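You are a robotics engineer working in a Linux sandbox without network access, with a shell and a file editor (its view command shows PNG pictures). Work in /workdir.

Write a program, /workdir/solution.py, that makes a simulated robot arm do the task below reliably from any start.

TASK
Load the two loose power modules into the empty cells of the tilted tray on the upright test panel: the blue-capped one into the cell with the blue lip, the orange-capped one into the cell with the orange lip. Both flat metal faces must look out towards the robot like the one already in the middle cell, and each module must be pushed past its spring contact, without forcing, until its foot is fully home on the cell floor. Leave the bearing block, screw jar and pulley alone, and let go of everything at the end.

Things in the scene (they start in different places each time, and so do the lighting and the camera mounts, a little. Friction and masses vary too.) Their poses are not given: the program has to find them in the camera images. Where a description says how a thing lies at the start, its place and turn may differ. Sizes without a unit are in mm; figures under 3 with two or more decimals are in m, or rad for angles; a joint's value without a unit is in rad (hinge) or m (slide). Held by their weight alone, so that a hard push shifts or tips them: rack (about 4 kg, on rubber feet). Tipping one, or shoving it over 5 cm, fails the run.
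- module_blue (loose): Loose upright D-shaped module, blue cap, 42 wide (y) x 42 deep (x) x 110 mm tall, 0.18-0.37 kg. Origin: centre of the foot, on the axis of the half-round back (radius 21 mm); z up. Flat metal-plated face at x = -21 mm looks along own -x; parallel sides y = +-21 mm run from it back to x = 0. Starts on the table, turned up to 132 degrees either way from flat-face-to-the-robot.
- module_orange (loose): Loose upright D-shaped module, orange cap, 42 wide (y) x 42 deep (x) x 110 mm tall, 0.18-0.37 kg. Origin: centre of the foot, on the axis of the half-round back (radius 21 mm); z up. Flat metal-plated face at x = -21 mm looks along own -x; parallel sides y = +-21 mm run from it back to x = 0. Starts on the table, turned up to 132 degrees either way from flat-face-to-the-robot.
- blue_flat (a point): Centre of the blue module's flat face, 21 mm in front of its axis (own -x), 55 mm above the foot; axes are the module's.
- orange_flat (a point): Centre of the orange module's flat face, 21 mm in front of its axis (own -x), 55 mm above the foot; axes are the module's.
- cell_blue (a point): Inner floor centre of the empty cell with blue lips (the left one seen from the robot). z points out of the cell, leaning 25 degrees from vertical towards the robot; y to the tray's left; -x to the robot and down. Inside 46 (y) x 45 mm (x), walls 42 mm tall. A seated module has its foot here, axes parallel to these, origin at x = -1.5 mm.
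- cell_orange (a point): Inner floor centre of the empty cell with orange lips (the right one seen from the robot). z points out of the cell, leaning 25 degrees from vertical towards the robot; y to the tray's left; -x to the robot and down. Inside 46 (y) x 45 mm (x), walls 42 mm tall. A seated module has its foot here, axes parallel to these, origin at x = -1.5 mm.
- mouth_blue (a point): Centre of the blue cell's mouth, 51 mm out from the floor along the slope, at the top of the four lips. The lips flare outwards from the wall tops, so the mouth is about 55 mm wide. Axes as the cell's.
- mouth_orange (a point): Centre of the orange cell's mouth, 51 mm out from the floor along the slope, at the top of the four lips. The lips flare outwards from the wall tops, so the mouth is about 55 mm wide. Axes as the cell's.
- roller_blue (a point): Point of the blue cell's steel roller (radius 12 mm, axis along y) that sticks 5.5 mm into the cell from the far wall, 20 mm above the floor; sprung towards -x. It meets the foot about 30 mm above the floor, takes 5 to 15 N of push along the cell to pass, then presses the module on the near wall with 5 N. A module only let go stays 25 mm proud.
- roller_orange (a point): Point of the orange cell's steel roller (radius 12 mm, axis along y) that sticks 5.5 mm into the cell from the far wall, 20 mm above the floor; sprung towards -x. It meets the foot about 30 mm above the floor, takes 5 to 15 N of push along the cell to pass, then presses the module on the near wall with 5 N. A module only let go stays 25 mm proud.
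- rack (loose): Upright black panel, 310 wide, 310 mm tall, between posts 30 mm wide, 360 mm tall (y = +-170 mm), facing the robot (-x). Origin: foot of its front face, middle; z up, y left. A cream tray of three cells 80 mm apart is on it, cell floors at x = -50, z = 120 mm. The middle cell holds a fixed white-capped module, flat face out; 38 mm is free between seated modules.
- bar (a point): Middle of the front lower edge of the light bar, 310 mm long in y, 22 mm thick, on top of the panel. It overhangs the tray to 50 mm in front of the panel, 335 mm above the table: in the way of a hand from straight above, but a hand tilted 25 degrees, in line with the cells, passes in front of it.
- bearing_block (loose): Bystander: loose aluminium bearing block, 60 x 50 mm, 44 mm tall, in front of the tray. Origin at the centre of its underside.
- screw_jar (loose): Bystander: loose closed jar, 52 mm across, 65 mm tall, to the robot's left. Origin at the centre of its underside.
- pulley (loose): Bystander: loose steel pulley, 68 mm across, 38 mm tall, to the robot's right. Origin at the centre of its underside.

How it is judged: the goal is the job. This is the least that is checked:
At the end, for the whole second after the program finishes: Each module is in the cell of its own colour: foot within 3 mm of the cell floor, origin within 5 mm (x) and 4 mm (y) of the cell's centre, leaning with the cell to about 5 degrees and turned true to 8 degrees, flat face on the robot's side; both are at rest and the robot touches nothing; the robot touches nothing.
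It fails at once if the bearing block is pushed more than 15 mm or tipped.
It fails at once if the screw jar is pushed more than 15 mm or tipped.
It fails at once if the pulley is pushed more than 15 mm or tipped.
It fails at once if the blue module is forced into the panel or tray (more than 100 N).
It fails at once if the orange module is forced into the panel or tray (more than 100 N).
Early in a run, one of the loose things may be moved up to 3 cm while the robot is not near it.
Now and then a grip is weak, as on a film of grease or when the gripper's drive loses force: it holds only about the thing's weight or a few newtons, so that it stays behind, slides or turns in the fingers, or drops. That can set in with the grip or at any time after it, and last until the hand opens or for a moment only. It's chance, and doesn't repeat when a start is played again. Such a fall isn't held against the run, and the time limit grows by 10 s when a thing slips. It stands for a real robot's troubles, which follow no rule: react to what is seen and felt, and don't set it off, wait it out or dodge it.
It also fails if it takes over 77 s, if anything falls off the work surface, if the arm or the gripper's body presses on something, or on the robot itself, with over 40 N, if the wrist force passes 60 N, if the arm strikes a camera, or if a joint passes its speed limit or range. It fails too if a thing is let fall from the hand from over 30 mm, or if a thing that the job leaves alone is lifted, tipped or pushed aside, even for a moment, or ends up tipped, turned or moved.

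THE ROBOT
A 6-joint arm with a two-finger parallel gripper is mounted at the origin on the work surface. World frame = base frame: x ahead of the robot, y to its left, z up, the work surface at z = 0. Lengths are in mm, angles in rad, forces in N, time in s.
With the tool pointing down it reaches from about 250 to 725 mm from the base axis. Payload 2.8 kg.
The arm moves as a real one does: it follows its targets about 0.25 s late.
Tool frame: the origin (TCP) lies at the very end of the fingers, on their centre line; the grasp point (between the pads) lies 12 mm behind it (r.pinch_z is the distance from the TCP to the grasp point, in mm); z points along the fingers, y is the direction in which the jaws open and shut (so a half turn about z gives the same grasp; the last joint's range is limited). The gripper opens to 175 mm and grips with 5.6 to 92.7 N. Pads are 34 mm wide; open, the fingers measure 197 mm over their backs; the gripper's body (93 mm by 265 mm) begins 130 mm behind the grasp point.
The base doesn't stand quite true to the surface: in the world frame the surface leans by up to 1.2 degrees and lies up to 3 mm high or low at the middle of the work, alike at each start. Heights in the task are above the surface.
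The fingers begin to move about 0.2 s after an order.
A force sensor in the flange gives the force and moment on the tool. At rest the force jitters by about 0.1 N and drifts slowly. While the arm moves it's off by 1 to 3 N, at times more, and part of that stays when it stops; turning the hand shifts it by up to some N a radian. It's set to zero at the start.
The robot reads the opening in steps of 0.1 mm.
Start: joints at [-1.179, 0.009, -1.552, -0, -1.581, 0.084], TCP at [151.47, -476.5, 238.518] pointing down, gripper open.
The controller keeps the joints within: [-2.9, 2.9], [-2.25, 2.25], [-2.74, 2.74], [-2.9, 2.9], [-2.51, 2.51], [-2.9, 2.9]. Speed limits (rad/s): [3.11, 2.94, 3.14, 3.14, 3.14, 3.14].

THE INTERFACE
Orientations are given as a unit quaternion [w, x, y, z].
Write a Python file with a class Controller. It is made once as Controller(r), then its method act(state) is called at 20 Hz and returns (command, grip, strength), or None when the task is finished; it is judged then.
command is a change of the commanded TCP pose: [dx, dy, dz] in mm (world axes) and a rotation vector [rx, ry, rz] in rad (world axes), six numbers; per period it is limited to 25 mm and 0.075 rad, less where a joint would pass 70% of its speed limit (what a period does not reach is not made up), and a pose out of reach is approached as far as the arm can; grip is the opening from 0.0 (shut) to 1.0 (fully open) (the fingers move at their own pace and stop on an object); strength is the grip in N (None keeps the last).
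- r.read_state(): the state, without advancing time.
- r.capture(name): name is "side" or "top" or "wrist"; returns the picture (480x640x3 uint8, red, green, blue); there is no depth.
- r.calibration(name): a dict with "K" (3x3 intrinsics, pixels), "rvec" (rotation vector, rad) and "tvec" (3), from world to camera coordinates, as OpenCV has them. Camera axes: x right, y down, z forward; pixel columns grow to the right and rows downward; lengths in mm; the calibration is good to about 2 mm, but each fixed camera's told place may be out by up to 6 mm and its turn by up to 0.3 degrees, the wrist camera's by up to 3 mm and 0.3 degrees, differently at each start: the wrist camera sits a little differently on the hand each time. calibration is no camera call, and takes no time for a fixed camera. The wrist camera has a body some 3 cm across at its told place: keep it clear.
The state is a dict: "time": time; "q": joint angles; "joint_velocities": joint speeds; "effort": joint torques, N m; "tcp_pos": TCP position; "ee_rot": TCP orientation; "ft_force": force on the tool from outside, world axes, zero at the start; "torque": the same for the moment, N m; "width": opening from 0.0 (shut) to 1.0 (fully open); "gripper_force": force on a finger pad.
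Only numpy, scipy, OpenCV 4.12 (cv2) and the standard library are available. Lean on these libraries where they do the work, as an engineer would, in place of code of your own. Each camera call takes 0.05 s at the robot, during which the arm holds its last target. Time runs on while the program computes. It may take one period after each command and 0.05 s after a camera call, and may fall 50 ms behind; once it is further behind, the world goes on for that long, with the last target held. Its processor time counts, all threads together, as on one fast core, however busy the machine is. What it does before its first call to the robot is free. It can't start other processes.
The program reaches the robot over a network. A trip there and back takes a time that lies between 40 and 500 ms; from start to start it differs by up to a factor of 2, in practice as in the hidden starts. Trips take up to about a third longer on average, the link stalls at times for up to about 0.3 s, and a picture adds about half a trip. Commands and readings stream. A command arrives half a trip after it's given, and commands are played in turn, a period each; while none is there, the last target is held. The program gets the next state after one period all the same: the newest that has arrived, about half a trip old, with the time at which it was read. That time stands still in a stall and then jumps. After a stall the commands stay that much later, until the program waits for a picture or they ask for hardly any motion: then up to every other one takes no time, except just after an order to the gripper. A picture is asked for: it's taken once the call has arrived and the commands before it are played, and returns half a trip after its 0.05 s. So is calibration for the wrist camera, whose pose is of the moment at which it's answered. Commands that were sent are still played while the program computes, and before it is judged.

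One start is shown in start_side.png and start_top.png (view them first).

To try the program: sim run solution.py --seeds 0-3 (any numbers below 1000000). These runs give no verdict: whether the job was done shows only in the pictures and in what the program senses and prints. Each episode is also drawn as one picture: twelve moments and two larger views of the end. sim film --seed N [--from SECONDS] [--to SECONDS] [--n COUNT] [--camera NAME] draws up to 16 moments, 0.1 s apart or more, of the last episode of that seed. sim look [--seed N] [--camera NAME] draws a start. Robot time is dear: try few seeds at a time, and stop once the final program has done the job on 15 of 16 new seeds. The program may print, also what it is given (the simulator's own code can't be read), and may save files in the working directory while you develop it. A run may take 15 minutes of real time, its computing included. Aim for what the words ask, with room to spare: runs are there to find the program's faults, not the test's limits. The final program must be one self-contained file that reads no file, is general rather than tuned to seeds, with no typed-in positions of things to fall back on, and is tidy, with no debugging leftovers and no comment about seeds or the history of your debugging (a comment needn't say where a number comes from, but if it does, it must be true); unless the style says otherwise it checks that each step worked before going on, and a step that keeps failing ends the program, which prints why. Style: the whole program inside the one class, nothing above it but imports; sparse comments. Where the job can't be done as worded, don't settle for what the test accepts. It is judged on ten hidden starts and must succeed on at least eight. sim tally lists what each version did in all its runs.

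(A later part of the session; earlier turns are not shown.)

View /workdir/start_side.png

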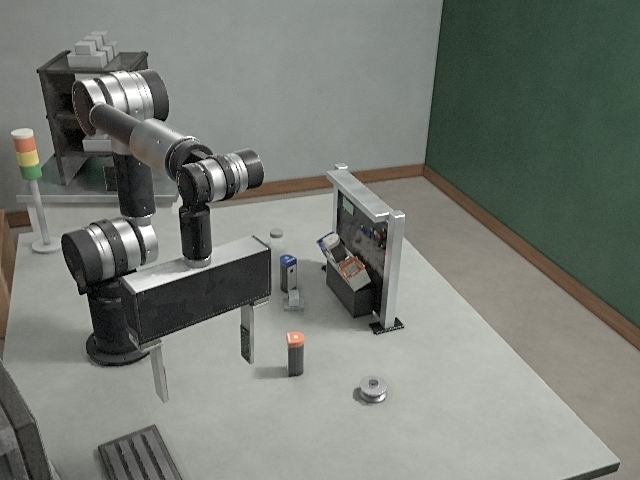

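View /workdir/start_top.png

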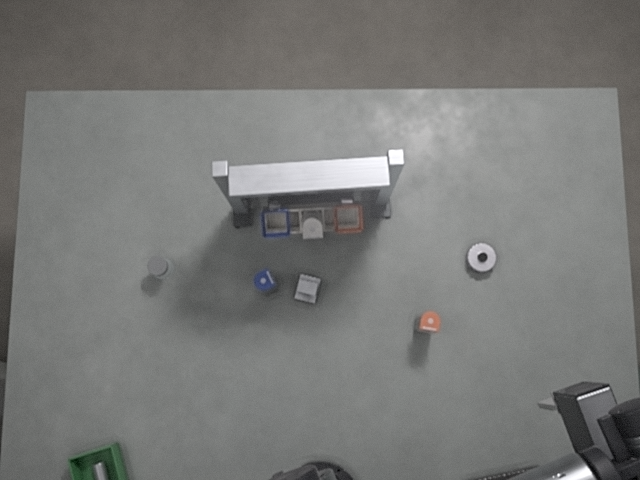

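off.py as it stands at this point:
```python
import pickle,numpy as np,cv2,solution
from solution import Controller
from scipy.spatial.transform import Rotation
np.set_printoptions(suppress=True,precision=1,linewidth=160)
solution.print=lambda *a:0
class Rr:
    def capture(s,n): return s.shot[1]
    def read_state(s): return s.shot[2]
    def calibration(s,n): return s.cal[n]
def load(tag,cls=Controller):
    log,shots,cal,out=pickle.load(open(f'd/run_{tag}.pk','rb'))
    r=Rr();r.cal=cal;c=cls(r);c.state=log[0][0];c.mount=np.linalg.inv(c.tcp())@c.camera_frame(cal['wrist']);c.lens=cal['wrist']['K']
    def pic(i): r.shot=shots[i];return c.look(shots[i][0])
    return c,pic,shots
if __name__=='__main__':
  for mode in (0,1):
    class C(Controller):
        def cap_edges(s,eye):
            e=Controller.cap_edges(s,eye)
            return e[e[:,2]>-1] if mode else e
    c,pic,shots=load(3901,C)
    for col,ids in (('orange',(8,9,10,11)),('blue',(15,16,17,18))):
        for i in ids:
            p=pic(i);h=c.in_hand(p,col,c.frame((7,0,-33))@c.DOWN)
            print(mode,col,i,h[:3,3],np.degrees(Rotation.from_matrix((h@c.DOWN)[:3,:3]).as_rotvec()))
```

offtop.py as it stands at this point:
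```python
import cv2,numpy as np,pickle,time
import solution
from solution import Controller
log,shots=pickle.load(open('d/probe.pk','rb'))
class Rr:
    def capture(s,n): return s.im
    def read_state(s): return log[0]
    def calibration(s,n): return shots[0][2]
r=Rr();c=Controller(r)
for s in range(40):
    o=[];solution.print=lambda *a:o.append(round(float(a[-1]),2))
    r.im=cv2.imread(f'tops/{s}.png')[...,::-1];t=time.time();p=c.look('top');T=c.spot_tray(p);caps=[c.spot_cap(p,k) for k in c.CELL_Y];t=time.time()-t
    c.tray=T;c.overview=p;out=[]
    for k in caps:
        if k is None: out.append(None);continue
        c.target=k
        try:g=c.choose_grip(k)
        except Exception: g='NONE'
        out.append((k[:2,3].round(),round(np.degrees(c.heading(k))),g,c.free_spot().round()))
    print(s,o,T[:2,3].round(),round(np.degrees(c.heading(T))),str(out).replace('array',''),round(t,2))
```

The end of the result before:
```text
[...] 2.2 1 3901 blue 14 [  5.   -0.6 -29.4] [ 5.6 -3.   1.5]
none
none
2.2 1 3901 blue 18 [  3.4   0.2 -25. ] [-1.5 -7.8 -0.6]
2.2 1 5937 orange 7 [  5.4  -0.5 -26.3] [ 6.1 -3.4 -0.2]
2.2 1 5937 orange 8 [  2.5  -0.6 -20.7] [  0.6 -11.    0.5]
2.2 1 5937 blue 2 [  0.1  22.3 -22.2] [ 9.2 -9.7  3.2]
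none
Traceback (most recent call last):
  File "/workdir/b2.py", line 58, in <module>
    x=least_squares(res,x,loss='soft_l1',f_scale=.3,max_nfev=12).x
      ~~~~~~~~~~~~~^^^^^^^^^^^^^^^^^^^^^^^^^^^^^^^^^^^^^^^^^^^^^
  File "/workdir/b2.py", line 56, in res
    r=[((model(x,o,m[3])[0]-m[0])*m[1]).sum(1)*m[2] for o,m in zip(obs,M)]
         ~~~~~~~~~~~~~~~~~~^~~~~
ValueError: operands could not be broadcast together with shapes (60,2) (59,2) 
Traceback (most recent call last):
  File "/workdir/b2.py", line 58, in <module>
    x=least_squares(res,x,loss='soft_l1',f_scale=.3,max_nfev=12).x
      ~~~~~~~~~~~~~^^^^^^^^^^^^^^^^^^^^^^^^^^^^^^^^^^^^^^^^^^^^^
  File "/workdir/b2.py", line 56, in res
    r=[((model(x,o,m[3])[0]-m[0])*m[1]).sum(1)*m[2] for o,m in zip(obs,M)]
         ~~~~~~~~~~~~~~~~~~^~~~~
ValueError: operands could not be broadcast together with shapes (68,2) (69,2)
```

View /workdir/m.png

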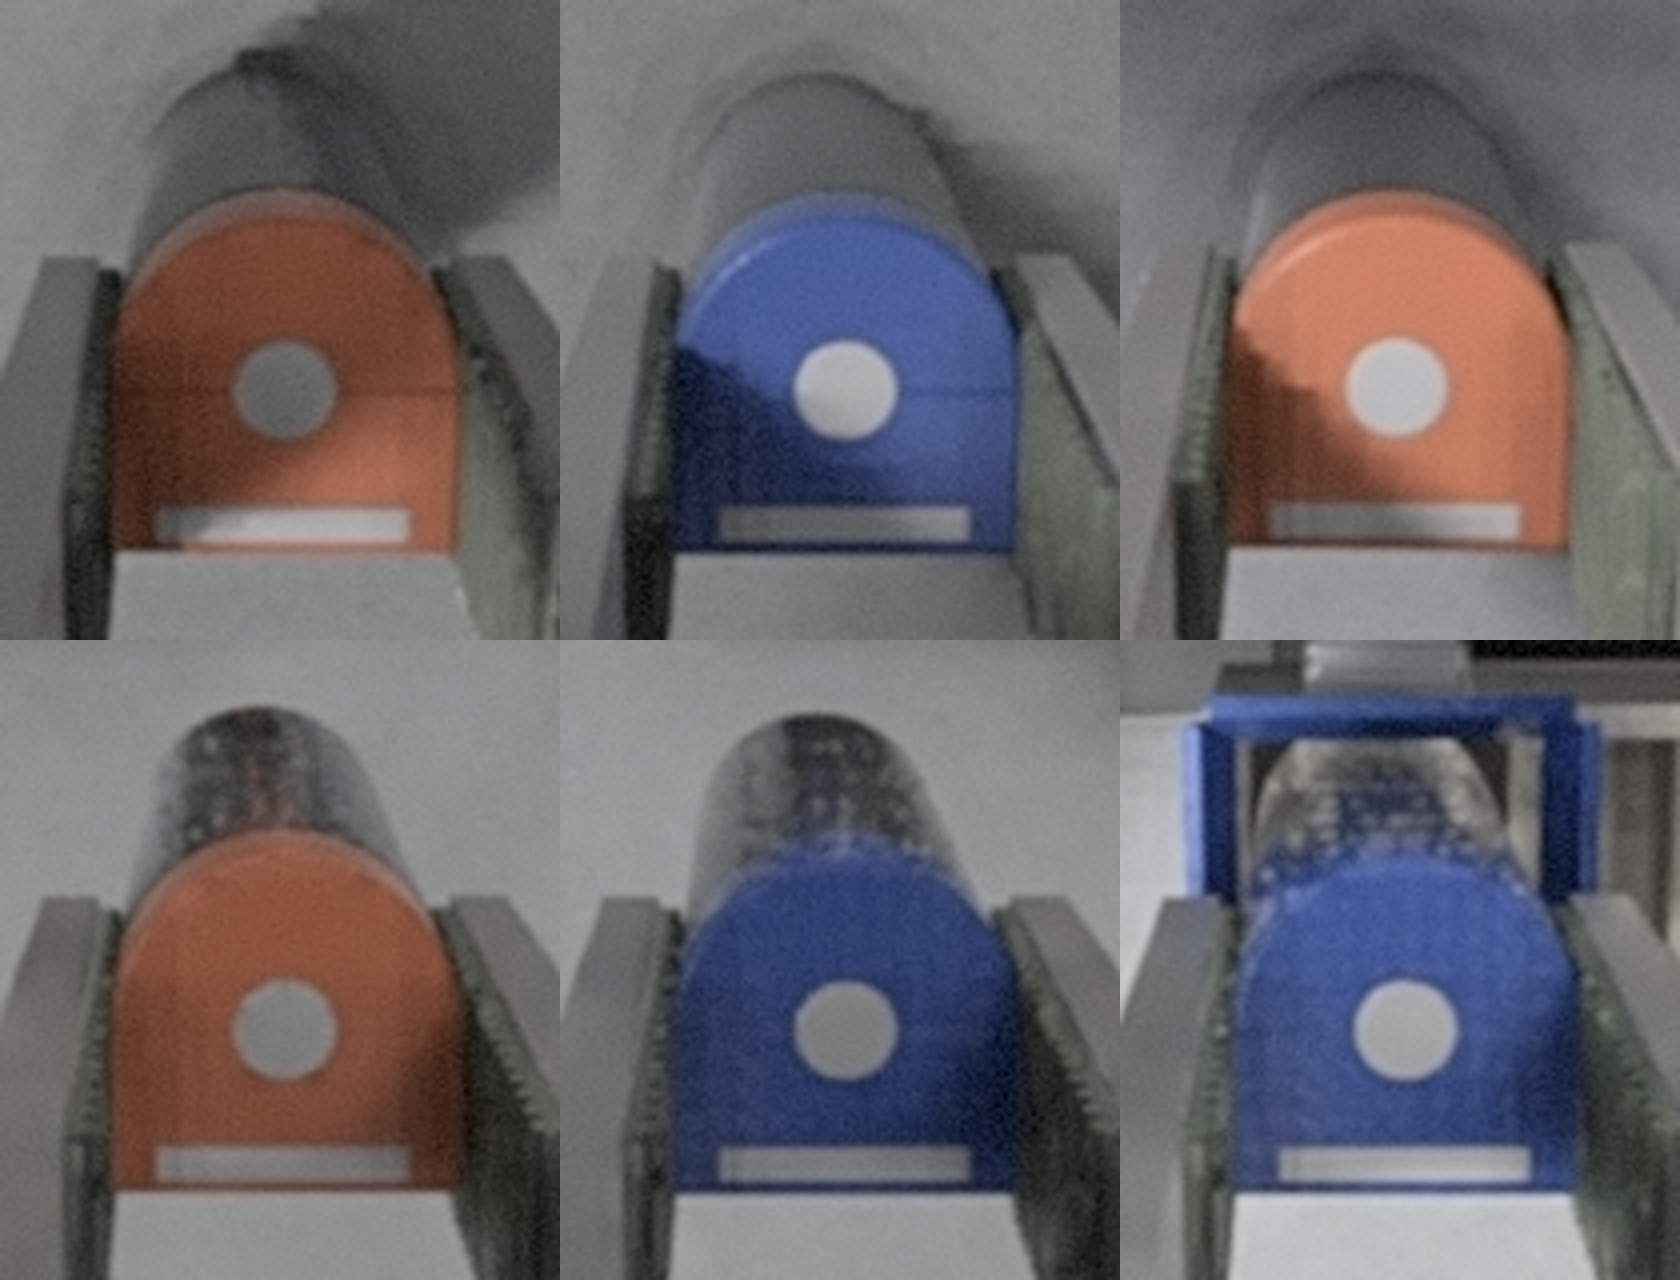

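```bash
cd /workdir; cat > b3.py <<'E'
src=open('bundle.py').read()
exec(src[:src.index("obs=[")])
l2,s2,cal,_=pickle.load(open('d/run_3901.pk','rb'))
def TT(st):
    T=np.eye(4);T[:3,:3]=R.from_quat(st['ee_rot'],scalar_first=True).as_matrix();T[:3,3]=st['tcp_pos'];return T
C=np.eye(4);C[:3,:3]=R.from_rotvec(cal['wrist']['rvec']).as_matrix();C[:3,3]=cal['wrist']['tvec'];M0=C@TT(l2[0][0])
for n,im,st in s2:
    W=M0@np.linalg.inv(TT(st));shots.append((n,im,dict(K=cal['wrist']['K'],rvec=R.from_matrix(W[:3,:3]).as_rotvec(),tvec=W[:3,3]),st))
obs=[(0,'o',i) for i in (2,3,4,10,12,13,15+0)][:6]+[(1,'b',i) for i in (5,6,7,8,14+13,14+14)]+[(2,'o',14+i) for i in (6,7)]+[(3,'o',14+8),(4,'b',14+15)]
ch={(c,i):chroma(shots[i][1],c) for _,c,i in obs}
x=np.r_[1.93,-1.27,-2.58,-0.11,-0.31,0.3,0.69,0.53, 21.1,0,6,-18.66,-14.42,15.3,.5,.5,21.1, 514.67,-97.22,111.1,-125.6, 451.69,222.62,109,59.4, 413,-144,110,-12.4,413,-144,110,-12.4,451.69,222.62,109,59.4]
def cap2(g):
    r,xd,rd,x0,x1,by,zd,zb,f=g
    o=np.vstack([arc(r,0,-np.pi/2,np.pi/2,20),seg([0,r,0],[-18,r,0],6),seg([-f,18,0],[-f,-18,0],12),seg([-18,-r,0],[0,-r,0],6)])
    b=rect(x0,x1,by,zb,8,-1);b=b[np.r_[0:8,11,12,16:24,27,28]];d=arc(rd,zd,2*np.pi,0,16);d[:,0]+=xd
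    return np.vstack([o,d,b])
def model(x,o):
    k,c,i=o;cam=camera(i,x[:8]);p=x[17+4*k:][:4];Ro=R.from_rotvec([-.28/57.3,-.53/57.3,0])*R.from_euler('z',p[3],degrees=True)
    eye=Ro.inv().apply(cam[2]-p[:3]);e=cap2(x[8:17]);ok=(((eye-e[:,:3])*np.cross(e[:,3:],[0,0,1])).sum(1)<10)|(np.arange(len(e))>=44)
    a=proj(cam,Ro.apply(e[:,:3])+p[:3]);t=proj(cam,Ro.apply(e[:,:3]+e[:,3:]*.1)+p[:3])-a;t/=np.linalg.norm(t,axis=1)[:,None]
    return a,np.c_[-t[:,1],t[:,0]],ok
for it,rg in enumerate([7,6,4,3,3,2.5,2.5,2.5]):
    M=[]
    for o in obs:
        a,n,ok=model(x,o);s=np.arange(-rg-1,rg+1.01,.25);pts=a[:,None]+n[:,None]*s[:,None]
        v=map_coordinates(ch[o[1],o[2]],[pts[...,1],pts[...,0]],order=1);g=v[:,:-4]-v[:,4:];j=g.argmax(1);gm=g.max(1)
        w=np.clip(g-.5*gm[:,None],0,None)*(abs(np.arange(g.shape[1])-j[:,None])<8);off=(w@s[2:-2])/(w.sum(1)+1e-9)
        M.append((a+n*off[:,None],n,(gm>3)&ok))
    def res(x):
        return np.concatenate([((model(x,o)[0]-m[0])*m[1]).sum(1)*m[2] for o,m in zip(obs,M)]+[x[:8]*[.1,.1,.1,1,1,1,1,1],(x[19::4]-[111.1,109,109.9,109.9,109])*.5])
    x=least_squares(res,x,loss='soft_l1',f_scale=.3,max_nfev=12).x
r=res(x);print(np.median(abs(r[r!=0])));print(x[:8],'\nr,xd,rd,x0,x1,by,zd,zb,f',x[8:17]);print(x[17:].reshape(-1,4))
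E
python3 b3.py
```

```text
0.20864695324249627
[ 2.24 -0.82 -2.59 -0.03 -0.23  0.33 -0.37  0.71] 
r,xd,rd,x0,x1,by,zd,zb,f [ 20.98   0.17   6.07 -18.65 -14.53  15.3    0.43   0.46  21.54]
[[ 514.57  -97.3   111.24 -125.48]
 [ 451.73  222.56  109.39   59.42]
 [ 412.75 -145.65  110.36  -12.18]
 [ 412.62 -145.03  110.53  -12.5 ]
 [ 451.06  221.96  107.99   59.42]]
```

```bash
cd /workdir; cp solution.py v1.py; cat > solution.py <<'E'
import cv2
import numpy as np
from scipy.ndimage import map_coordinates
from scipy.optimize import least_squares
from scipy.spatial.transform import Rotation


class Controller:
    """Loads the blue and the orange power module into their cells.

    Frames are 4x4 matrices in mm. A module's frame ("cap") is at the top of its axis, the
    tray's on the floor of the middle cell; "hand" is a TCP frame and "held" a cap in it.
    Steps are generators that yield commands.
    """

    class Failed(Exception):
        pass

    DT = 0.05
    STROKE = 175.0
    OPEN = 80.0
    GRIP_FORCE = 50.0
    SEAT_FORCE = 21.0
    ATTEMPTS = 7

    HEIGHT, RADIUS, CAP_DEPTH = 110.0, 21.0, 12.0
    LEAN = np.radians(25)
    MOUTH = 51.0
    CELL_Y = {"blue": 80.0, "orange": -80.0}
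    CHROMA = {"blue": (-0.6, -0.4, 1.0), "orange": (1.0, -0.4, -0.6)}

    DOWN = np.diag([1.0, -1.0, -1.0, 1.0])
    BITE = 33.0  # fingertips below the cap, which keeps them above the tallest bystander
    HOVER = 58.0
    TRAVEL = 240.0  # TCP height at which an upright gripper's body is above the rack
    JOINT_RANGE = np.array([2.83, 2.15, 2.5, 2.8, 2.4, 2.83])
    # Centre and half size in the tool frame: fingers, body, camera, stem, wrist.
    HAND = np.array([[[0, 0, -71], [17, 52, 71]],
                     [[0, 0, -197], [47, 133, 56]],
                     [[81, -11, -243], [17, 17, 17]],
                     [[0, 0, -305], [45, 45, 55]],
                     [[0, 0, -420], [85, 85, 60]]], float)
    # A grip is the hand's turn about the module and its lean from the module's axis, in
    # degrees. Only DIRECT can load a module; the others move it to where DIRECT is possible.
    DIRECT = (0, 0)
    STANDING_GRIPS = [(turn, lean) for lean in (0, -25, 25) for turn in (0, 90, -90, 180)]
    LYING_GRIPS = [grip for lean in (45, 57, 67, 90, 115) for grip in ((0, -lean), (180, lean))]

    def __init__(self, r):
        self.r = r
        self.opening = self.OPEN
        self.seated = []
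        self.steps = self.run()

    def act(self, state):
        self.state = state
        try:
            return next(self.steps), self.opening / self.STROKE, self.GRIP_FORCE
        except StopIteration:
            print("Both modules are seated.")
        except self.Failed as reason:
            print("Stopped:", reason)
        return None

    # ---- the job ----

    def run(self):
        self.target = self.home = self.tcp()
        told = self.r.calibration("wrist")
        self.lens, self.mount = told["K"], np.linalg.inv(self.home) @ self.camera_frame(told)
        self.overview = self.look("top")
        self.tray = self.spot_tray(self.overview)
        self.caps = {colour: self.spot_module(self.overview, colour) for colour in self.CELL_Y}
        yield from self.move(self.viewpoint(0.0))
        self.measure_tray(self.look())
        for colour in sorted(self.caps, key=lambda c: self.caps[c][1, 3]):
            yield from self.load(colour, self.caps.pop(colour))

    def load(self, colour, cap):
        """Each step returns where the module is afterwards, or None if it was lost."""
        for _ in range(self.ATTEMPTS):
            if cap is None:
                cap = yield from self.search(colour)
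            if self.proud(colour, cap) is None:
                cap = yield from self.carry(colour, cap)
            else:
                cap = yield from self.press(colour, cap)
            if colour in self.seated:
                return
        raise self.Failed(f"the {colour} module was not seated in {self.ATTEMPTS} attempts")

    def search(self, colour):
        print(f"The {colour} module is lost; looking for it.")
        self.opening = self.OPEN
        yield from self.move(*self.route(self.home))
        self.overview = self.look("top")
        return self.spot_module(self.overview, colour)

    def carry(self, colour, cap):
        """Takes a module from the table to its cell, or to where it can be gripped for that."""
        cap, grip = yield from self.approach(colour, cap)
        if cap is None:
            return None
        held = yield from self.pick(colour, cap, grip)
        if held is None:
            return cap
        if grip != self.DIRECT:
            return (yield from self.set_down(held))
        yield from self.move(*self.route(self.viewpoint(self.CELL_Y[colour])))
        picture = self.look()
        now = self.in_hand(picture, colour, held)
        if now is None:
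            return (yield from self.set_down(held))
        if self.slipped(held, now):
            print(f"The {colour} module has moved in the fingers.")
            return (yield from self.set_down(now))
        self.measure_tray(picture)
        return (yield from self.insert(colour, held))

    def approach(self, colour, cap):
        """Hovers over a module on the table; returns its frame and the grip to take it with."""
        self.opening = self.OPEN
        hand = self.grasp(cap, self.choose_grip(cap))
        above = np.linalg.norm(hand[:2, 3] - self.target[:2, 3]) < 40
        if not (above and self.standing(cap) and self.clear_of_rack(cap[:2, 3])):
            yield from self.move(*self.route(self.level(hand)))
            cap = self.find_on_table(self.look(), colour, cap, 180)
            if cap is None:
                return None, None
            hand = self.grasp(cap, self.choose_grip(cap))
            path = self.route(self.raised(hand, self.HOVER))
        else:
            hover = self.at_height(self.target, hand[2, 3] + self.HOVER)
            path = [hover, self.level(hover, hover[2, 3]), self.raised(hand, self.HOVER)]
        yield from self.move(*path)
        if self.standing(cap):
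            grip = self.choose_grip(cap)
            cap = self.find_on_table(self.look(), colour, cap, 30)
            return cap, grip
        return cap, self.choose_grip(cap)

    def pick(self, colour, cap, grip):
        """Grips a module and lifts it a little; returns it as held, or None if it stays behind."""
        hand = self.grasp(cap, grip)
        held = np.linalg.inv(hand) @ cap
        yield from self.move(self.raised(hand, self.HOVER - 10), hand, speed=160)
        yield from self.jaws(0.0)
        if self.standing(cap):
            picture = self.look()
            held = self.in_hand(picture, colour, np.linalg.inv(picture["hand"]) @ cap, (10, 10, 1, 0.3, 0.3, 5))
        if held is not None and self.gripping():
            yield from self.move(self.raised(hand, 12), speed=100)
            now = self.in_hand(self.look(), colour, held) if self.standing(cap) else held
            firm = self.gripping() and self.state["gripper_force"] > self.GRIP_FORCE / 2
            if firm and now is not None and not self.slipped(held, now):
                return held
            yield from self.move(hand, speed=100)
        print(f"The grip on the {colour} module did not hold.")
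        yield from self.jaws(self.OPEN)
        return None

    def set_down(self, held):
        """Puts the module on a free spot, standing if the grip allows."""
        if not self.gripping():
            return None
        cap = self.choose_rest(held)
        hand = cap @ np.linalg.inv(held)
        yield from self.move(*self.route(self.raised(hand, 40)), wait=False)
        yield from self.move(self.raised(hand, 10))
        if not self.gripping():
            return None
        zero = yield from self.tare()
        for height in np.arange(10, -14, -0.5):
            if self.state["ft_force"][2] - zero[2] > 5:
                break
            yield self.step(self.raised(hand, height))
        yield self.step(self.at_height(self.target, self.tcp()[2, 3]))
        yield from self.jaws(self.OPEN)
        return cap

    def insert(self, colour, held):
        home = self.seat(colour) @ self.DOWN @ self.frame(-held[:3, 3])
        yield from self.move(self.shifted(home, (-45, 0, 70)), self.shifted(home, (0, 0, 66)),
                             self.shifted(home, (0, 0, self.MOUTH + 5)), speed=200)
        bottomed = self.gripping() and (yield from self.push(home))
        cap = self.find_in_cell(self.look(), colour)
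        if self.gripping() and cap is None:
            print(f"The {colour} module did not enter its cell.")
            yield from self.withdraw(colour)
            now = self.in_hand(self.look(), colour, held)
            return (yield from self.set_down(held if now is None else now))
        return (yield from self.release(colour, bottomed))

    def press(self, colour, cap):
        """Pushes a module that stands proud in its cell home with the shut fingertips."""
        print(f"The {colour} module is not home; pressing it in.")
        self.opening = 0.0
        home = self.seat(colour) @ self.DOWN
        above = self.proud(colour, cap) + 9
        yield from self.move(self.shifted(home, (-30, 0, 85)), self.shifted(home, (0, 0, above + 15)),
                             self.shifted(home, (0, 0, above)), speed=200)
        return (yield from self.release(colour, (yield from self.push(home))))

    def release(self, colour, bottomed):
        """Lets go and backs off; a module is seated if it was felt and is seen to be home."""
        if self.gripping():
            yield from self.jaws(62.0)
        yield from self.withdraw(colour)
        cap = self.find_in_cell(self.look(), colour)
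        if bottomed and cap is not None and self.proud(colour, cap) < 5:
            self.seated.append(colour)
        return cap

    def withdraw(self, colour):
        out = self.apply(np.linalg.inv(self.tray), self.target[:3, 3])[2]
        yield from self.move(self.shifted(self.target, (0, 0, 156 - out)), self.viewpoint(self.CELL_Y[colour]))

    def push(self, home):
        """Feeds the hand down a cell, giving way sideways; returns whether it met a firm stop."""
        axes = self.tray[:3, :3]
        zero = yield from self.tare()
        offset = axes.T @ (self.target[:3, 3] - home[:3, 3])
        loaded, firm = self.gripping(), 0
        for _ in range(int(10 / self.DT)):
            force = axes.T @ (self.state["ft_force"] - zero)
            left = axes[:, 2] @ (self.state["tcp_pos"] - home[:3, 3])
            firm = firm + 1 if force[2] > self.SEAT_FORCE else 0
            if firm >= 3 or left < -7 or loaded != self.gripping():
                break
            side = np.sign(force[:2]) * np.maximum(np.abs(force[:2]) - 4, 0)
            offset[:2] += np.clip(0.012 * side, -0.25, 0.25)
            # Slow at the lips and near the floor; against a load the target may lead only a little.
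            offset[2] -= self.DT * np.interp(offset[2], (1, 7, 34, 40), (5, 22, 22, 14))
            offset[2] = max(offset[2], left - np.interp(force[2], (7, 14), (14, 2.7)))
            yield self.step(self.shifted(home, offset))
        yield self.step(self.shifted(home, (*offset[:2], left)))
        yield from self.settle()
        return firm >= 3

    def gripping(self):
        return self.opening == 0 and 36 < self.state["width"] * self.STROKE < 54

    # ---- planning ----

    def viewpoint(self, y):
        """In front of the tray, with the wrist camera looking down into the cells."""
        return self.tray @ self.frame((-90, y, 174)) @ self.DOWN

    def seat(self, colour):
        return self.tray @ self.frame((-1.0, self.CELL_Y[colour], self.HEIGHT))

    def proud(self, colour, cap):
        """How far a module stands out from its seat, or None if it is not in its cell."""
        offset = np.linalg.inv(self.seat(colour)) @ cap
        inside = np.abs(offset[:2, 3]).max() < 15 and -10 < offset[2, 3] < 42 and offset[0, 0] > 0.95
        return offset[2, 3] if inside else None

    @staticmethod
    def standing(cap):
        return cap[2, 2] > 0.7

    def grasp(self, cap, grip):
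        turn, lean = np.radians(grip)
        pinch = self.frame((0 if grip[0] % 180 else -7, 0, self.r.pinch_z - self.BITE), turn, lean)
        if self.standing(cap):
            cap = self.frame(cap[:3, 3], self.heading(cap))
        return cap @ pinch @ self.frame((0, 0, -self.r.pinch_z)) @ self.DOWN

    def choose_grip(self, cap):
        for grip in self.STANDING_GRIPS if self.standing(cap) else self.LYING_GRIPS:
            if self.feasible(self.grasp(cap, grip)):
                return grip
        raise self.Failed("the module is where the hand cannot grip it")

    def choose_rest(self, held):
        """A frame on a free spot in which the hand can leave the module."""
        facing = self.heading(self.tray)
        for place in self.free_spots():
            rests = [self.frame((*place, self.HEIGHT), facing + np.radians(yaw))
                     for yaw in (0, 45, -45, 80, -80, 110, -110)]
            rests += [self.frame((*place, self.RADIUS), facing + np.radians(yaw), np.pi / 2)
                      @ self.frame((0, 0, self.HEIGHT / 2)) for yaw in (100, -100, 130, -130)]
            for cap in rests:
                if self.feasible(cap @ np.linalg.inv(held)):
                    return cap
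        raise self.Failed("there is no free place to set the module down")

    def clear_of_rack(self, places):
        facing = self.heading(self.tray)
        return (self.tray[:2, 3] - places) @ (np.cos(facing), np.sin(facing)) > 170

    def free_spots(self):
        """Places within easy reach that showed no edges from above, near ones first."""
        step, reach = 2.5, 500
        plane = self.frame((*self.overview["eye"][:2], 0))
        flat = cv2.GaussianBlur(self.flatten(self.overview, "grey", plane, reach, step), (0, 0), 1)
        edges = cv2.Canny(np.clip(flat, 0, 255).astype(np.uint8), 20, 40)
        room = cv2.distanceTransform(255 - edges, cv2.DIST_L2, 5).ravel() * step
        places = np.indices(flat.shape)[::-1].reshape(2, -1).T * step - reach + plane[:2, 3]
        merit = 10 * np.minimum(room, 95) - np.linalg.norm(places - self.target[:2, 3], axis=1)
        usable = ((room > 70) & (places[:, 0] > 280) & (np.linalg.norm(places, axis=1) < 520)
                  & (np.linalg.norm(places, axis=1) > 330) & self.clear_of_rack(places + (20, 0)))
        for _ in range(3):
            if usable.any():
                place = places[np.argmax(np.where(usable, merit, -np.inf))]
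                usable &= np.linalg.norm(places - place, axis=1) > 120
                yield place

    def feasible(self, hand):
        """Whether the hand can tilt at travel height and come straight down to a frame."""
        corners = np.array(np.meshgrid(*[(-1, 1)] * 3)).reshape(3, -1).T
        if hand[2, 2] > -0.3 or min(self.apply(hand, centre + corners * half)[:, 2].min()
                                    for centre, half in self.HAND[1:]) < 72:
            return False
        x, y, z, yaw, pitch, roll = self.coordinates(hand)
        way = [self.frame((x, y, self.TRAVEL), yaw, share * pitch, share * roll) @ self.DOWN
               for share in (0, 0.5, 1)]
        way += [self.at_height(hand, height) for height in np.linspace(self.TRAVEL, z, 5)[1:]]
        obstacles = self.obstacles()
        if min(self.clearance(frame, obstacles) for frame in way[1:]) < 13:
            return False
        bearing = np.arctan2(y, x)
        q = np.array([bearing, 0, -1.55, 0, -1.58, bearing - yaw])
        for frame in way[:3] + [hand]:
            q = self.joints(frame, q)
            if q is None:
                return False
        return True

    def obstacles(self):
        """Points on the rack, the other modules and the robot's base."""
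        def block(frame, *spans):
            axes = [np.linspace(a, b, int((b - a) / 14) + 2) for a, b in spans]
            return self.apply(frame, np.stack(np.meshgrid(*axes), -1).reshape(-1, 3))

        rack = self.tray @ self.frame(pitch=self.LEAN) @ self.frame((50, 0, -120))
        others = [self.tray @ self.frame((-1.5, y, self.HEIGHT))
                  for y in [0.0] + [self.CELL_Y[colour] for colour in self.seated]]
        points = [block(cap, (-21, 21), (-21, 21), (-self.HEIGHT, 0)) for cap in (*others, *self.caps.values())]
        return np.vstack(points + [block(rack, (-50, 0), (-155, 155), (335, 357)),
                                   block(rack, (-20, 0), (-185, 185), (0, 360)),
                                   block(rack, (-75, -75), (-111, 111), (0, 110)),
                                   block(self.tray, (-31, 31), (-111, 111), (0, self.MOUTH)),
                                   block(np.eye(4), (110, 110), (-140, 140), (0, 380))])

    def clearance(self, hand, obstacles):
        points = self.apply(np.linalg.inv(hand), obstacles)
        return min(np.linalg.norm(np.maximum(np.abs(points - centre) - half, 0), axis=1).min()
                   for centre, half in self.HAND)

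    def joints(self, hand, guess):
        """Joint angles for a TCP frame, or None if they are out of range."""
        def error(q):
            tool = (self.frame((0, 0, 289), q[0]) @ self.frame((0, 8.7, 0), pitch=q[1])
                    @ self.frame((0, 0, 351.4), pitch=-q[2]) @ self.frame((0, 0, 495.3), q[3])
                    @ self.frame((0, -50.4, 0), pitch=-q[4]) @ self.frame((0, 0, 406.9), q[5] + np.pi))
            return ((tool - hand)[:3] * (300, 300, 300, 1)).ravel()

        fit = least_squares(error, guess, method="lm", xtol=1e-3, max_nfev=60)
        return fit.x if fit.cost < 1 and fit.x[4] < -0.4 and np.all(np.abs(fit.x) < self.JOINT_RANGE) else None

    # ---- seeing ----

    def look(self, name="wrist"):
        image = self.r.capture(name).astype(np.float32)
        self.state = self.r.read_state()
        white = np.median(image[::6, ::6].reshape(-1, 3), axis=0)
        image *= white.mean() / white
        if name == "wrist":
            lens, camera = self.lens, self.tcp() @ self.mount
        else:
            told = self.r.calibration(name)
            lens, camera = told["K"], self.camera_frame(told)
        picture = {colour: cv2.GaussianBlur(image @ np.float32(mix), (0, 0), 0.7)
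                   for colour, mix in self.CHROMA.items()}
        picture.update(grey=image.mean(axis=2), eye=camera[:3, 3], hand=self.tcp(),
                       projection=lens @ np.linalg.inv(camera)[:3])
        return picture

    @staticmethod
    def flatten(picture, channel, plane, reach, step):
        """The picture on a frame's xy plane: x along the columns, origin in the middle."""
        n = int(reach / step)
        grid = np.array([[step, 0, -n * step], [0, step, -n * step], [0, 0, 0], [0, 0, 1]])
        return cv2.warpPerspective(picture[channel], picture["projection"] @ plane @ grid,
                                   (2 * n + 1,) * 2, flags=cv2.INTER_LINEAR | cv2.WARP_INVERSE_MAP)

    def match(self, picture, templates, planes, reach, step):
        """Best score and frame of templates, each a (channel, offset in y, shape), on some planes."""
        found = []
        for plane in planes:
            score = 0
            for channel, y, shape in templates:
                flat = self.flatten(picture, channel, plane @ self.frame((0, y, 0)),
                                    reach + step * (shape.shape[1] // 2), step)
                spare = (shape.shape[1] - shape.shape[0]) // 2
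                score = score + cv2.matchTemplate(flat[spare:len(flat) - spare],
                                                  cv2.GaussianBlur(np.float32(shape), (0, 0), 0.9),
                                                  cv2.TM_CCOEFF_NORMED) / len(templates)
            _, best, _, place = cv2.minMaxLoc(score)
            found.append((best, plane @ self.frame((*(np.array(place) - len(score) // 2) * step, 0))))
        return max(found, key=lambda f: f[0])

    def turned(self, plane, most, step):
        return [plane @ self.frame(yaw=np.radians(yaw)) for yaw in np.arange(-most, most + 0.1, step)]

    def match_lips(self, picture, planes, reach, step):
        y, x = np.abs(np.mgrid[-38:39:step, -38:39:step])
        ring = (x < 30.5) & (y < 31.1) & ((x > 22) | (y > 22.5))
        empty = [(colour, across, ring) for colour, across in self.CELL_Y.items() if colour not in self.seated]
        return self.match(picture, empty, planes, reach, step)

    def match_cap(self, picture, colour, planes, reach):
        y, x = np.mgrid[-30:31, -30:31]
        outline = (x >= -self.RADIUS) & (np.hypot(np.maximum(x, 0), y) <= self.RADIUS)
        marks = (np.hypot(x, y) < 6) | ((np.abs(x + 16.5) < 2.1) & (np.abs(y) < 15.3))
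        return self.match(picture, [(colour, 0, outline & ~marks)], planes, reach, 1.0)

    def match_lying(self, picture, colour, place, reach):
        """A dark body with a coloured end, its middle within reach of a place."""
        y, x = np.mgrid[-33:34:1.5, -66:67:1.5]
        body = (np.abs(x) < self.HEIGHT / 2) & (np.abs(y) <= self.RADIUS)
        end = x > self.HEIGHT / 2 - self.CAP_DEPTH
        templates = [(colour, 0, body & end), ("grey", 0, ~body | end)]
        _, plane = self.match(picture, templates, self.turned(self.frame((*place, 27)), 180, 10), reach, 1.5)
        score, plane = self.match(picture, templates, self.turned(plane, 8, 1), 9, 1.5)
        return score, plane @ self.frame((self.HEIGHT / 2, 0, self.RADIUS - 27), pitch=np.pi / 2)

    def spot_tray(self, picture):
        plane = self.frame((*picture["eye"][:2], 120 + self.MOUTH * np.cos(self.LEAN)))
        _, plane = self.match_lips(picture, self.turned(plane, 24, 6), 450, 2.0)
        score, plane = self.match_lips(picture, self.turned(plane, 6, 1), 12, 2.0)
        if score < 0.45:
            raise self.Failed("the tray is not in the top picture")
        return plane @ self.frame(pitch=-self.LEAN) @ self.frame((0, 0, -self.MOUTH))

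    def spot_module(self, picture, colour):
        """Tries the strongest small patches of the colour for a standing or a lying module."""
        step, reach = 2.0, 500
        plane = self.frame((*picture["eye"][:2], self.HEIGHT))
        flat = self.flatten(picture, colour, plane, reach, step)
        patches = cv2.blur(cv2.morphologyEx(flat, cv2.MORPH_TOPHAT, np.ones((27, 27))), (13, 13))
        places = []
        for _ in range(5):
            pixel = cv2.minMaxLoc(patches)[3]
            cv2.circle(patches, pixel, 20, 0, -1)
            places.append(plane @ self.frame((*np.array(pixel) * step - reach, 0)))
            score, cap = self.match_cap(picture, colour, self.turned(places[-1], 180, 6), 12)
            if score > 0.8 and np.linalg.norm(cap[:2, 3] - self.seat(colour)[:2, 3]) > 45:
                return cap
        score, cap = max((self.match_lying(picture, colour, place[:2, 3], 90) for place in places),
                         key=lambda f: f[0])
        if score < 0.55:
            raise self.Failed(f"the {colour} module is not to be seen on the table")
        return cap

    def find_on_table(self, picture, colour, cap, turn):
        if self.standing(cap):
            return self.find_cap(picture, colour, self.turned(cap, turn, 6), 55, (30, 30, 2, 0.3, 0.3, 30))
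        score, cap = self.match_lying(picture, colour, self.apply(cap, np.array([0, 0, -self.HEIGHT / 2]))[:2], 45)
        return cap if score > 0.5 else None

    def find_in_cell(self, picture, colour):
        planes = [self.shifted(self.seat(colour), (0, 0, out)) for out in (0, 12, 24, 36, 48)]
        cap = self.find_cap(picture, colour, planes, 15, (10, 10, 15, 1, 1, 5))
        return None if cap is None or self.proud(colour, cap) is None else cap

    def in_hand(self, picture, colour, held, spread=None):
        """The gripped module as held now, or None; without a spread it may have slid or swung."""
        if not self.gripping():
            return None
        cap = picture["hand"] @ held
        planes = [cap] if spread else [cap @ self.frame((0, 0, -down)) for down in (0, 12, 24)]
        cap = self.find_cap(picture, colour, planes, 25, spread or (10, 10, 15, 0.5, 12, 2))
        return None if cap is None else np.linalg.inv(picture["hand"]) @ cap

    def slipped(self, before, after):
        """Judges by the shift across the camera's line of sight, which is seen best."""
        sight = before[:3, 3] - self.mount[:3, 3]
        shift = after[:3, 3] - before[:3, 3]
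        return np.linalg.norm(np.cross(shift, sight)) > 1.0 * np.linalg.norm(sight) or np.linalg.norm(shift) > 8

    def find_cap(self, picture, colour, planes, reach, spread):
        score, cap = self.match_cap(picture, colour, planes, reach)
        if score < 0.6:
            return None
        return self.fit(picture, {colour: self.cap_edges(self.apply(np.linalg.inv(cap), picture["eye"]))},
                        cap, spread)

    def measure_tray(self, picture):
        """Refines the tray's frame on the lips of its empty cells."""
        mouth = self.tray @ self.frame((0, 0, self.MOUTH))
        _, mouth = self.match_lips(picture, [mouth] if self.seated else self.turned(mouth, 9, 3), 50, 1.0)
        edges = {colour: np.vstack([self.rectangle((0, y, -1.2), 30.7, 31.1, 10),
                                    self.rectangle((0, y, -9), 22.6, 23.2, 10, hole=True)])
                 for colour, y in self.CELL_Y.items() if colour not in self.seated}
        mouth = self.fit(picture, edges, mouth, (10, 10, 0.2, 0.05, 0.05, 0.1) if self.seated
                         else (10, 10, 5, 0.05, 0.05, 5))
        if mouth is None:
            raise self.Failed("the lips of the cells are not where the tray was seen")
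        facing = self.heading(mouth @ self.frame(yaw=np.pi / 2)) - np.pi / 2
        self.tray = self.frame(mouth[:3, 3], facing, -self.LEAN) @ self.frame((0, 0, -self.MOUTH))

    def fit(self, picture, edges, guess, spread):
        """Fits model edges to colour edges; spread is the doubt in the guess (mm, degrees).

        Each row of edges is a point and a direction that has the colour on its left.
        """
        model = np.vstack(list(edges.values()))
        parts = np.cumsum([len(e) for e in edges.values()])[:-1]

        def pose(x):
            return guess @ self.frame(x[:3], *np.radians(x[:2:-1]))

        def project(x, points):
            pixels = self.apply(picture["projection"] @ pose(x), points)
            return pixels[:, :2] / pixels[:, 2:]

        def misses(x):
            return ((project(x, model[:, :3]) - seen) * out).sum(axis=1) * clear

        x = np.zeros(6)
        for reach in (7, 5, 3, 2.5):
            at = project(x, model[:, :3])
            along = project(x, model[:, :3] + 0.1 * model[:, 3:]) - at
            out = along[:, ::-1] * (-1, 1) / np.linalg.norm(along, axis=1, keepdims=True)
            s = np.arange(-reach - 0.5, reach + 0.6, 0.25)
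            lines = np.split(at[:, None] + out[:, None] * s[:, None], parts)
            values = np.vstack([map_coordinates(picture[colour], line.T[::-1], order=1).T
                                for colour, line in zip(edges, lines)])
            drop, s = values[:, :-4] - values[:, 4:], s[2:-2]
            weight = np.maximum(drop - 0.5 * drop.max(axis=1, keepdims=True), 0)
            weight *= np.abs(s - s[drop.argmax(axis=1), None]) < 2
            seen = at + out * (weight @ s / (weight.sum(axis=1) + 1e-9))[:, None]
            clear = drop.max(axis=1) > 3
            x = least_squares(lambda x: np.r_[misses(x), 0.5 * x / spread], x,
                              loss="soft_l1", f_scale=0.4, max_nfev=8).x
        return pose(x) if np.mean(clear & (np.abs(misses(x)) < 1)) > 0.6 else None

    def cap_edges(self, eye):
        """The cap's white dot and bar, and its outline where the side wall is hidden."""
        def arc(radius, start, stop, n):
            a, sense = np.linspace(start, stop, n), np.sign(stop - start)
            return np.c_[radius * np.cos(a), radius * np.sin(a), 0 * a,
                         -sense * np.sin(a), sense * np.cos(a), 0 * a]

        square = self.rectangle((0, 0, 0), 21.5, self.RADIUS, 12)
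        outline = np.vstack([square[square[:, 0] < 0], arc(self.RADIUS, -np.pi / 2, np.pi / 2, 20)])
        facing = (np.cross(outline[:, 3:], (0, 0, 1)) * (eye - outline[:, :3])).sum(axis=1)
        return np.vstack([outline[facing < 10], arc(6.05, 5.9, 0.0, 16) + (0.15, 0, 0.45, 0, 0, 0),
                          self.rectangle((-16.6, 0, 0.45), 2.05, 15.3, 6, hole=True)])

    @staticmethod
    def rectangle(centre, half_x, half_y, n, hole=False):
        rows = np.array([((a - b * t) * half_x, (b + a * t) * half_y, 0, -b, a, 0)
                         for a, b in ((1, 0), (0, 1), (-1, 0), (0, -1)) for t in np.linspace(-0.75, 0.75, n)])
        return np.hstack([rows[:, :3] + centre, -rows[:, 3:] if hole else rows[:, 3:]])

    # ---- moving ----

    def step(self, hand):
        turn = Rotation.from_matrix(hand[:3, :3] @ self.target[:3, :3].T).as_rotvec()
        command = np.r_[hand[:3, 3] - self.target[:3, 3], turn]
        self.target = hand
        return command

    def route(self, hand):
        """Straight up, across with the hand upright, and straight down."""
        return [self.at_height(self.target, self.TRAVEL), self.level(self.target), self.level(hand),
                self.at_height(hand, self.TRAVEL), hand]

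    def move(self, *hands, speed=330.0, wait=True):
        """Passes through TCP frames, easing in and out."""
        zero = self.state["ft_force"]
        for _ in range(3):
            path = np.array([self.coordinates(hand) for hand in (self.target, *hands)])
            legs = np.diff(path, axis=0)
            spans = np.maximum(np.linalg.norm(legs[:, :3], axis=1) / speed,
                               np.linalg.norm(legs[:, 3:] / (1.3, 0.9, 0.9), axis=1))
            marks = np.r_[0, np.cumsum(spans + 1e-6)]
            pace = np.convolve(np.ones(int(marks[-1] / self.DT) + 1), np.ones(5))
            for t in np.cumsum(pace) / pace.sum() * marks[-1]:
                if np.linalg.norm(self.state["ft_force"] - zero) > 35:
                    yield self.step(self.tcp())
                    raise self.Failed("the hand ran into something")
                point = [np.interp(t, marks, column) for column in path.T]
                yield self.step(self.frame(point[:3], *point[3:]) @ self.DOWN)
            if not wait or (yield from self.settle()):
                return
            self.target, hands = self.tcp(), hands[-1:]
        raise self.Failed("the arm does not reach its target")

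    def settle(self):
        """Waits for the arm to stand still; returns whether it is on target."""
        still = 0
        for _ in range(int(4 / self.DT)):
            yield np.zeros(6)
            error = np.linalg.inv(self.target) @ self.tcp()
            still = still + 1 if np.abs(self.state["joint_velocities"]).max() < 0.02 else 0
            if still and np.linalg.norm(error[:3, 3]) < 2.5 and np.abs(error[:3, :3] - np.eye(3)).max() < 0.01:
                return True
            if still > 1.2 / self.DT:
                break
        return False

    def jaws(self, opening):
        """Orders an opening and waits until the fingers are there or stand on something."""
        self.opening = opening
        widths = []
        for _ in range(int(3 / self.DT)):
            yield np.zeros(6)
            widths.append(self.state["width"] * self.STROKE)
            stopped = self.state["gripper_force"] > 0 and np.ptp(widths[-4:]) < 0.25 and widths[-1] < widths[0] - 3
            if abs(widths[-1] - opening) < 1.5 or stopped:
                return
        if opening:
            raise self.Failed("the fingers do not open")

    def tare(self):
        readings = []
        for _ in range(3):
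            yield np.zeros(6)
            readings.append(self.state["ft_force"])
        return np.mean(readings, axis=0)

    # ---- frames ----

    @staticmethod
    def frame(place=(0, 0, 0), yaw=0.0, pitch=0.0, roll=0.0):
        frame = np.eye(4)
        frame[:3, :3] = Rotation.from_euler("ZYX", (yaw, pitch, roll)).as_matrix()
        frame[:3, 3] = place
        return frame

    @staticmethod
    def apply(frame, points):
        return points @ frame[:3, :3].T + frame[:3, 3]

    @staticmethod
    def heading(frame):
        return np.arctan2(frame[1, 0], frame[0, 0])

    @staticmethod
    def camera_frame(told):
        frame = np.eye(4)
        frame[:3, :3] = Rotation.from_rotvec(np.ravel(told["rvec"])).as_matrix()
        frame[:3, 3] = np.ravel(told["tvec"])
        return np.linalg.inv(frame)

    def tcp(self):
        frame = self.frame(self.state["tcp_pos"])
        frame[:3, :3] = Rotation.from_quat(self.state["ee_rot"], scalar_first=True).as_matrix()
        return frame

    def coordinates(self, hand):
        """Place, yaw, pitch and roll, with the yaw unwound as the last joint needs it."""
        yaw, pitch, roll = Rotation.from_matrix((hand @ self.DOWN)[:3, :3]).as_euler("ZYX")
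        bearing = np.arctan2(hand[1, 3], hand[0, 3]) + 0.1
        return np.r_[hand[:3, 3], np.unwrap([bearing, yaw])[1], pitch, roll]

    def level(self, hand, height=TRAVEL):
        return self.frame((*hand[:2, 3], height), self.heading(hand)) @ self.DOWN

    def raised(self, hand, by):
        return self.frame((0, 0, by)) @ hand

    def at_height(self, hand, height):
        return self.raised(hand, height - hand[2, 3])

    def shifted(self, frame, offset):
        """Moved along the tray's axes."""
        return self.frame(self.tray[:3, :3] @ offset) @ frame
E
cat > devtail.py <<'E'


import pickle as _pk, builtins as _b
_Base=Controller
_now=[0.0]; _out=[]
def print(*a):
    t=f"{_now[0]:5.1f} "+" ".join(str(x) for x in a); _out.append(t); _b.print(t)
np.set_printoptions(suppress=True,precision=1,linewidth=160)
def _d(T): return None if T is None else f"{T[:3,3]}{np.degrees(Rotation.from_matrix(T[:3,:3]).as_euler('ZYX')) if abs(T[2,0])<.99 else ('lying',round(np.degrees(np.arctan2(T[1,2],T[0,2]))))}"
class _R:
    def __init__(s,r): s.r=r; s.shots=[]; s.pinch_z=r.pinch_z
    def capture(s,n):
        im=s.r.capture(n); s.shots.append((n,im,s.r.read_state())); return im
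    def calibration(s,n):
        c=s.r.calibration(n); s.cal=getattr(s,'cal',{}); s.cal.setdefault(n,c); return c
    def read_state(s): return s.r.read_state()
class Controller(_Base):
    def __init__(s,r):
        super().__init__(_R(r)); s.log=[]; s.note=None
    def act(s,st):
        _now[0]=st['time']
        try: c=super().act(st)
        except Exception:
            import traceback; print(traceback.format_exc()); c=None
        s.log.append((dict(st),s.note,s.target.copy(),s.opening))
        if c is None or st['time']>76 and not hasattr(s,'dumped'):
            s.dumped=1
            tag=f"{abs(s.r.cal['top']['tvec'][0]*1000):.0f}"
            _pk.dump((s.log,s.r.shots,s.r.cal,_out),open(f'd/run_{tag}.pk','wb')); print('saved',tag)
        return c
    def measure_tray(s,p):
        o=s.tray; super().measure_tray(p); print('tray',_d(s.tray),(np.linalg.inv(o)@s.tray)[:3,3])
    def pick(s,c,cap,g):
        print('pick',c,_d(cap),g); return (yield from super().pick(c,cap,g))
    def slipped(s,a,b):
        sight=a[:3,3]-s.mount[:3,3]; print('  held',_d(b@s.DOWN),'shift',b[:3,3]-a[:3,3],'across %.2f'%(np.linalg.norm(np.cross(b[:3,3]-a[:3,3],sight))/np.linalg.norm(sight))); return super().slipped(a,b)
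    def find_in_cell(s,p,c):
        k=super().find_in_cell(p,c); print('  cell',None if k is None else _d(np.linalg.inv(s.seat(c))@k)); return k
    def choose_rest(s,h):
        k=super().choose_rest(h); print('rest',_d(k)); return k
    def spot_module(s,p,c):
        k=super().spot_module(p,c)
        if _now[0]>1: print('spot',_d(k))
        return k
    def push(s,home):
        n=len(s.log); z=s.state['ft_force']; ok=yield from super().push(home); A=s.tray[:3,:3]
        F=np.array([A.T@(l[0]['ft_force']-z) for l in s.log[n:]]); L=np.array([A.T@(l[0]['tcp_pos']-home[:3,3]) for l in s.log[n:]])
        print('push',ok,'end',L[-1],'maxF',abs(F).max(0),'before floor',abs(F[L[:,2]>L[-1,2]+2]).max(0) if (L[:,2]>L[-1,2]+2).any() else 0,'dur',len(F)*.05); return ok
E
cat > offtop.py <<'E'
from off import *
import time
Rr.pinch_z=11.5
c,pic,shots=load(5937)
p=pic(14);c.tray=c.spot_tray(p);c.overview=p;c.caps={}
m=c.match_lying
def ml(*a):
    r=m(*a);print('  lying',round(r[0],2),r[1][:3,3],r[1][:2,2]*100);return r
c.match_lying=ml
for col in c.CELL_Y:
    t=time.time();k=c.spot_module(p,col);print(col,k[:3,3],time.time()-t)
    for i in (11,13):
        c.find_on_table(pic(i),col,k,180)
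c.target=k
for x,y in ((330,100),(440,-130),(520,0),(500,250),(380,-300)):
  o=[]
  for yaw in range(0,360,30):
    cap=c.frame((x,y,21),np.radians(yaw),np.pi/2)@c.frame((0,0,55));c.target=cap;t=time.time()
    try:
        g=c.choose_grip(cap);o.append(g);r=c.choose_rest(np.linalg.inv(c.grasp(cap,g))@cap);o.append('S' if c.standing(r) else 'L')
    except c.Failed as e:o.append('X')
    o.append(f'{time.time()-t:.1f}|')
  print(x,y,*o)
c,pic,shots=load(3901);n=0
for s in range(40):
    shots[0]=('top',cv2.imread(f'tops/{s}.png')[...,::-1],shots[0][2]);t=time.time();p=pic(0);c.tray=c.spot_tray(p);c.overview=p;caps=[c.spot_module(p,k) for k in c.CELL_Y];t=time.time()-t;o=[]
    for j,k in enumerate(caps):
        c.target=k;c.caps={0:caps[1-j]}
        g=c.choose_grip(k);o+=[k[:2,3].round(),g]
        if g!=(0,0): r=c.choose_rest(np.linalg.inv(c.grasp(k,g))@k);o+=[r[:2,3].round(),round(np.degrees(c.heading(r))),c.choose_grip(r)]
    print(s,c.tray[:2,3].round(),round(np.degrees(c.heading(c.tray))),*o,round(t,2))
E
python3 offtop.py
```

```text
  lying 0.79 [247.8 294.9  21. ] [-69.5  71.9]
  lying 0.5 [624.4  81.1  21. ] [-99.3 -12.2]
  lying 0.49 [704.3  56.   21. ] [-13.9  99. ]
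  lying 0.5 [624.4  81.5  21. ] [-99.3 -12.2]
  lying 0.5 [623.7  79.7  21. ] [-99.  -13.9]
blue [247.8 294.9  21. ] 0.587116003036499
  lying 0.75 [244.4 305.9  21. ] [-69.5  71.9]
  lying 0.56 [332.5 208.   21. ] [-17.4 -98.5]
  lying 0.8 [ 390.4 -176.9   21. ] [-92.7 -37.5]
  lying 0.53 [746.7 142.4  21. ] [99.9 -5.2]
  lying 0.57 [ 680.4 -131.2   21. ] [-5.2 99.9]
  lying 0.49 [684.6 -89.4  21. ] [-34.2 -94. ]
  lying 0.14 [-36.  579.2  21. ] [-30.9  95.1]
orange [ 390.4 -176.9   21. ] 0.5900430679321289
  lying 0.79 [ 383.6 -171.4   21. ] [-92.7 -37.5]
  lying 0.78 [ 387.8 -174.2   21. ] [-94.  -34.2]
330 100 (0, -67) S 0.1| (0, -45) S 0.1| (0, -45) S 0.1| (0, -45) S 0.1| (0, -45) S 0.1| (0, -90) L 0.1| (0, -90) L 0.1| (180, 90) L 0.1| (0, -90) L 0.1| (0, -45) S 0.1| (0, -45) S 0.1| (0, -67) S 0.1|
440 -130 (0, -90) L 0.1| (0, -90) L 0.1| (0, -90) L 0.1| (0, -45) S 0.1| (0, -57) S 0.1| (0, -90) L 0.1| (180, 67) S 0.1| (0, -45) S 0.1| (0, -45) S 0.1| (0, -45) S 0.1| (0, -45) S 0.1| (0, -90) L 0.1|
520 0 (0, -115) L 0.1| X 0.1| X 0.1| X 0.1| (0, -45) S 0.1| (0, -57) S 0.1| (180, 67) S 0.1| (0, -57) S 0.1| (0, -45) S 0.1| X 0.1| X 0.1| (0, -115) L 0.1|
500 250 (0, -90) L 0.1| (0, -67) S 0.2| (0, -57) S 0.1| (0, -45) S 0.1| (0, -45) S 0.1| (0, -45) S 0.1| (0, -57) S 0.2| (180, 57) S 0.1| (0, -45) S 0.1| (0, -67) S 0.1| (0, -90) L 0.1| (0, -90) L 0.1|
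380 -300 (0, -45) S 0.1| (0, -67) S 0.1| (0, -57) S 0.1| (0, -45) S 0.1| (0, -67) S 0.1| (180, 67) S 0.1| (0, -45) S 0.1| (0, -45) S 0.1| (0, -45) S 0.1| (0, -45) S 0.1| (0, -57) S 0.1| (0, -57) S 0.1|
0 [652. -38.] -11 [447. 212.] (0, 0) [518. -96.] (90, -25) [ 412. -154.] -11 (0, 0) 0.27
1 [581.  44.] 11 [457.  89.] (0, -25) [339. 109.] 56 (0, 0) [ 460. -240.] (0, 0) 0.28
2 [641.  26.] -11 [499. 240.] (0, 0) [ 475. -177.] (90, 0) [ 359. -144.] -11 (0, 0) 0.24
3 [676. -45.] 0 [443. 144.] (0, 0) [ 483. -205.] (0, 0) 0.21
4 [649. -27.] -11 [488. 233.] (0, 0) [ 424. -176.] (0, 0) 0.19
5 [630.  18.] -5 [ 470. -273.] (0, 0) [436. 219.] (0, 0) 0.21
6 [629. -11.] -4 [ 448. -189.] (0, 0) [435. 203.] (0, 0) 0.21
7 [591.  66.] -8 [445. 116.] (90, 0) [387. 204.] -8 (0, 0) [ 464. -214.] (0, 0) 0.23
8 [662. 113.] 5 [ 425. -220.] (0, 0) [432. 201.] (0, 0) 0.23
9 [618. -21.] 7 [ 462. -118.] (90, 0) [ 347. -146.] 7 (0, 0) [444. 215.] (0, 0) 0.24
10 [652. -68.] -10 [458. 302.] (0, 0) [ 443. -244.] (0, 0) 0.24
Traceback (most recent call last):
  File "/workdir/offtop.py", line 26, in <module>
    shots[0]=('top',cv2.imread(f'tops/{s}.png')[...,::-1],shots[0][2]);t=time.time();p=pic(0);c.tray=c.spot_tray(p);c.overview=p;caps=[c.spot_module(p,k) for k in c.CELL_Y];t=time.time()-t;o=[]
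                                                                                                     ~~~~~~~~~~~^^^
  File "/workdir/solution.py", line 434, in spot_tray
    raise self.Failed("the tray is not in the top picture")
solution.Controller.Failed: the tray is not in the top picture
```

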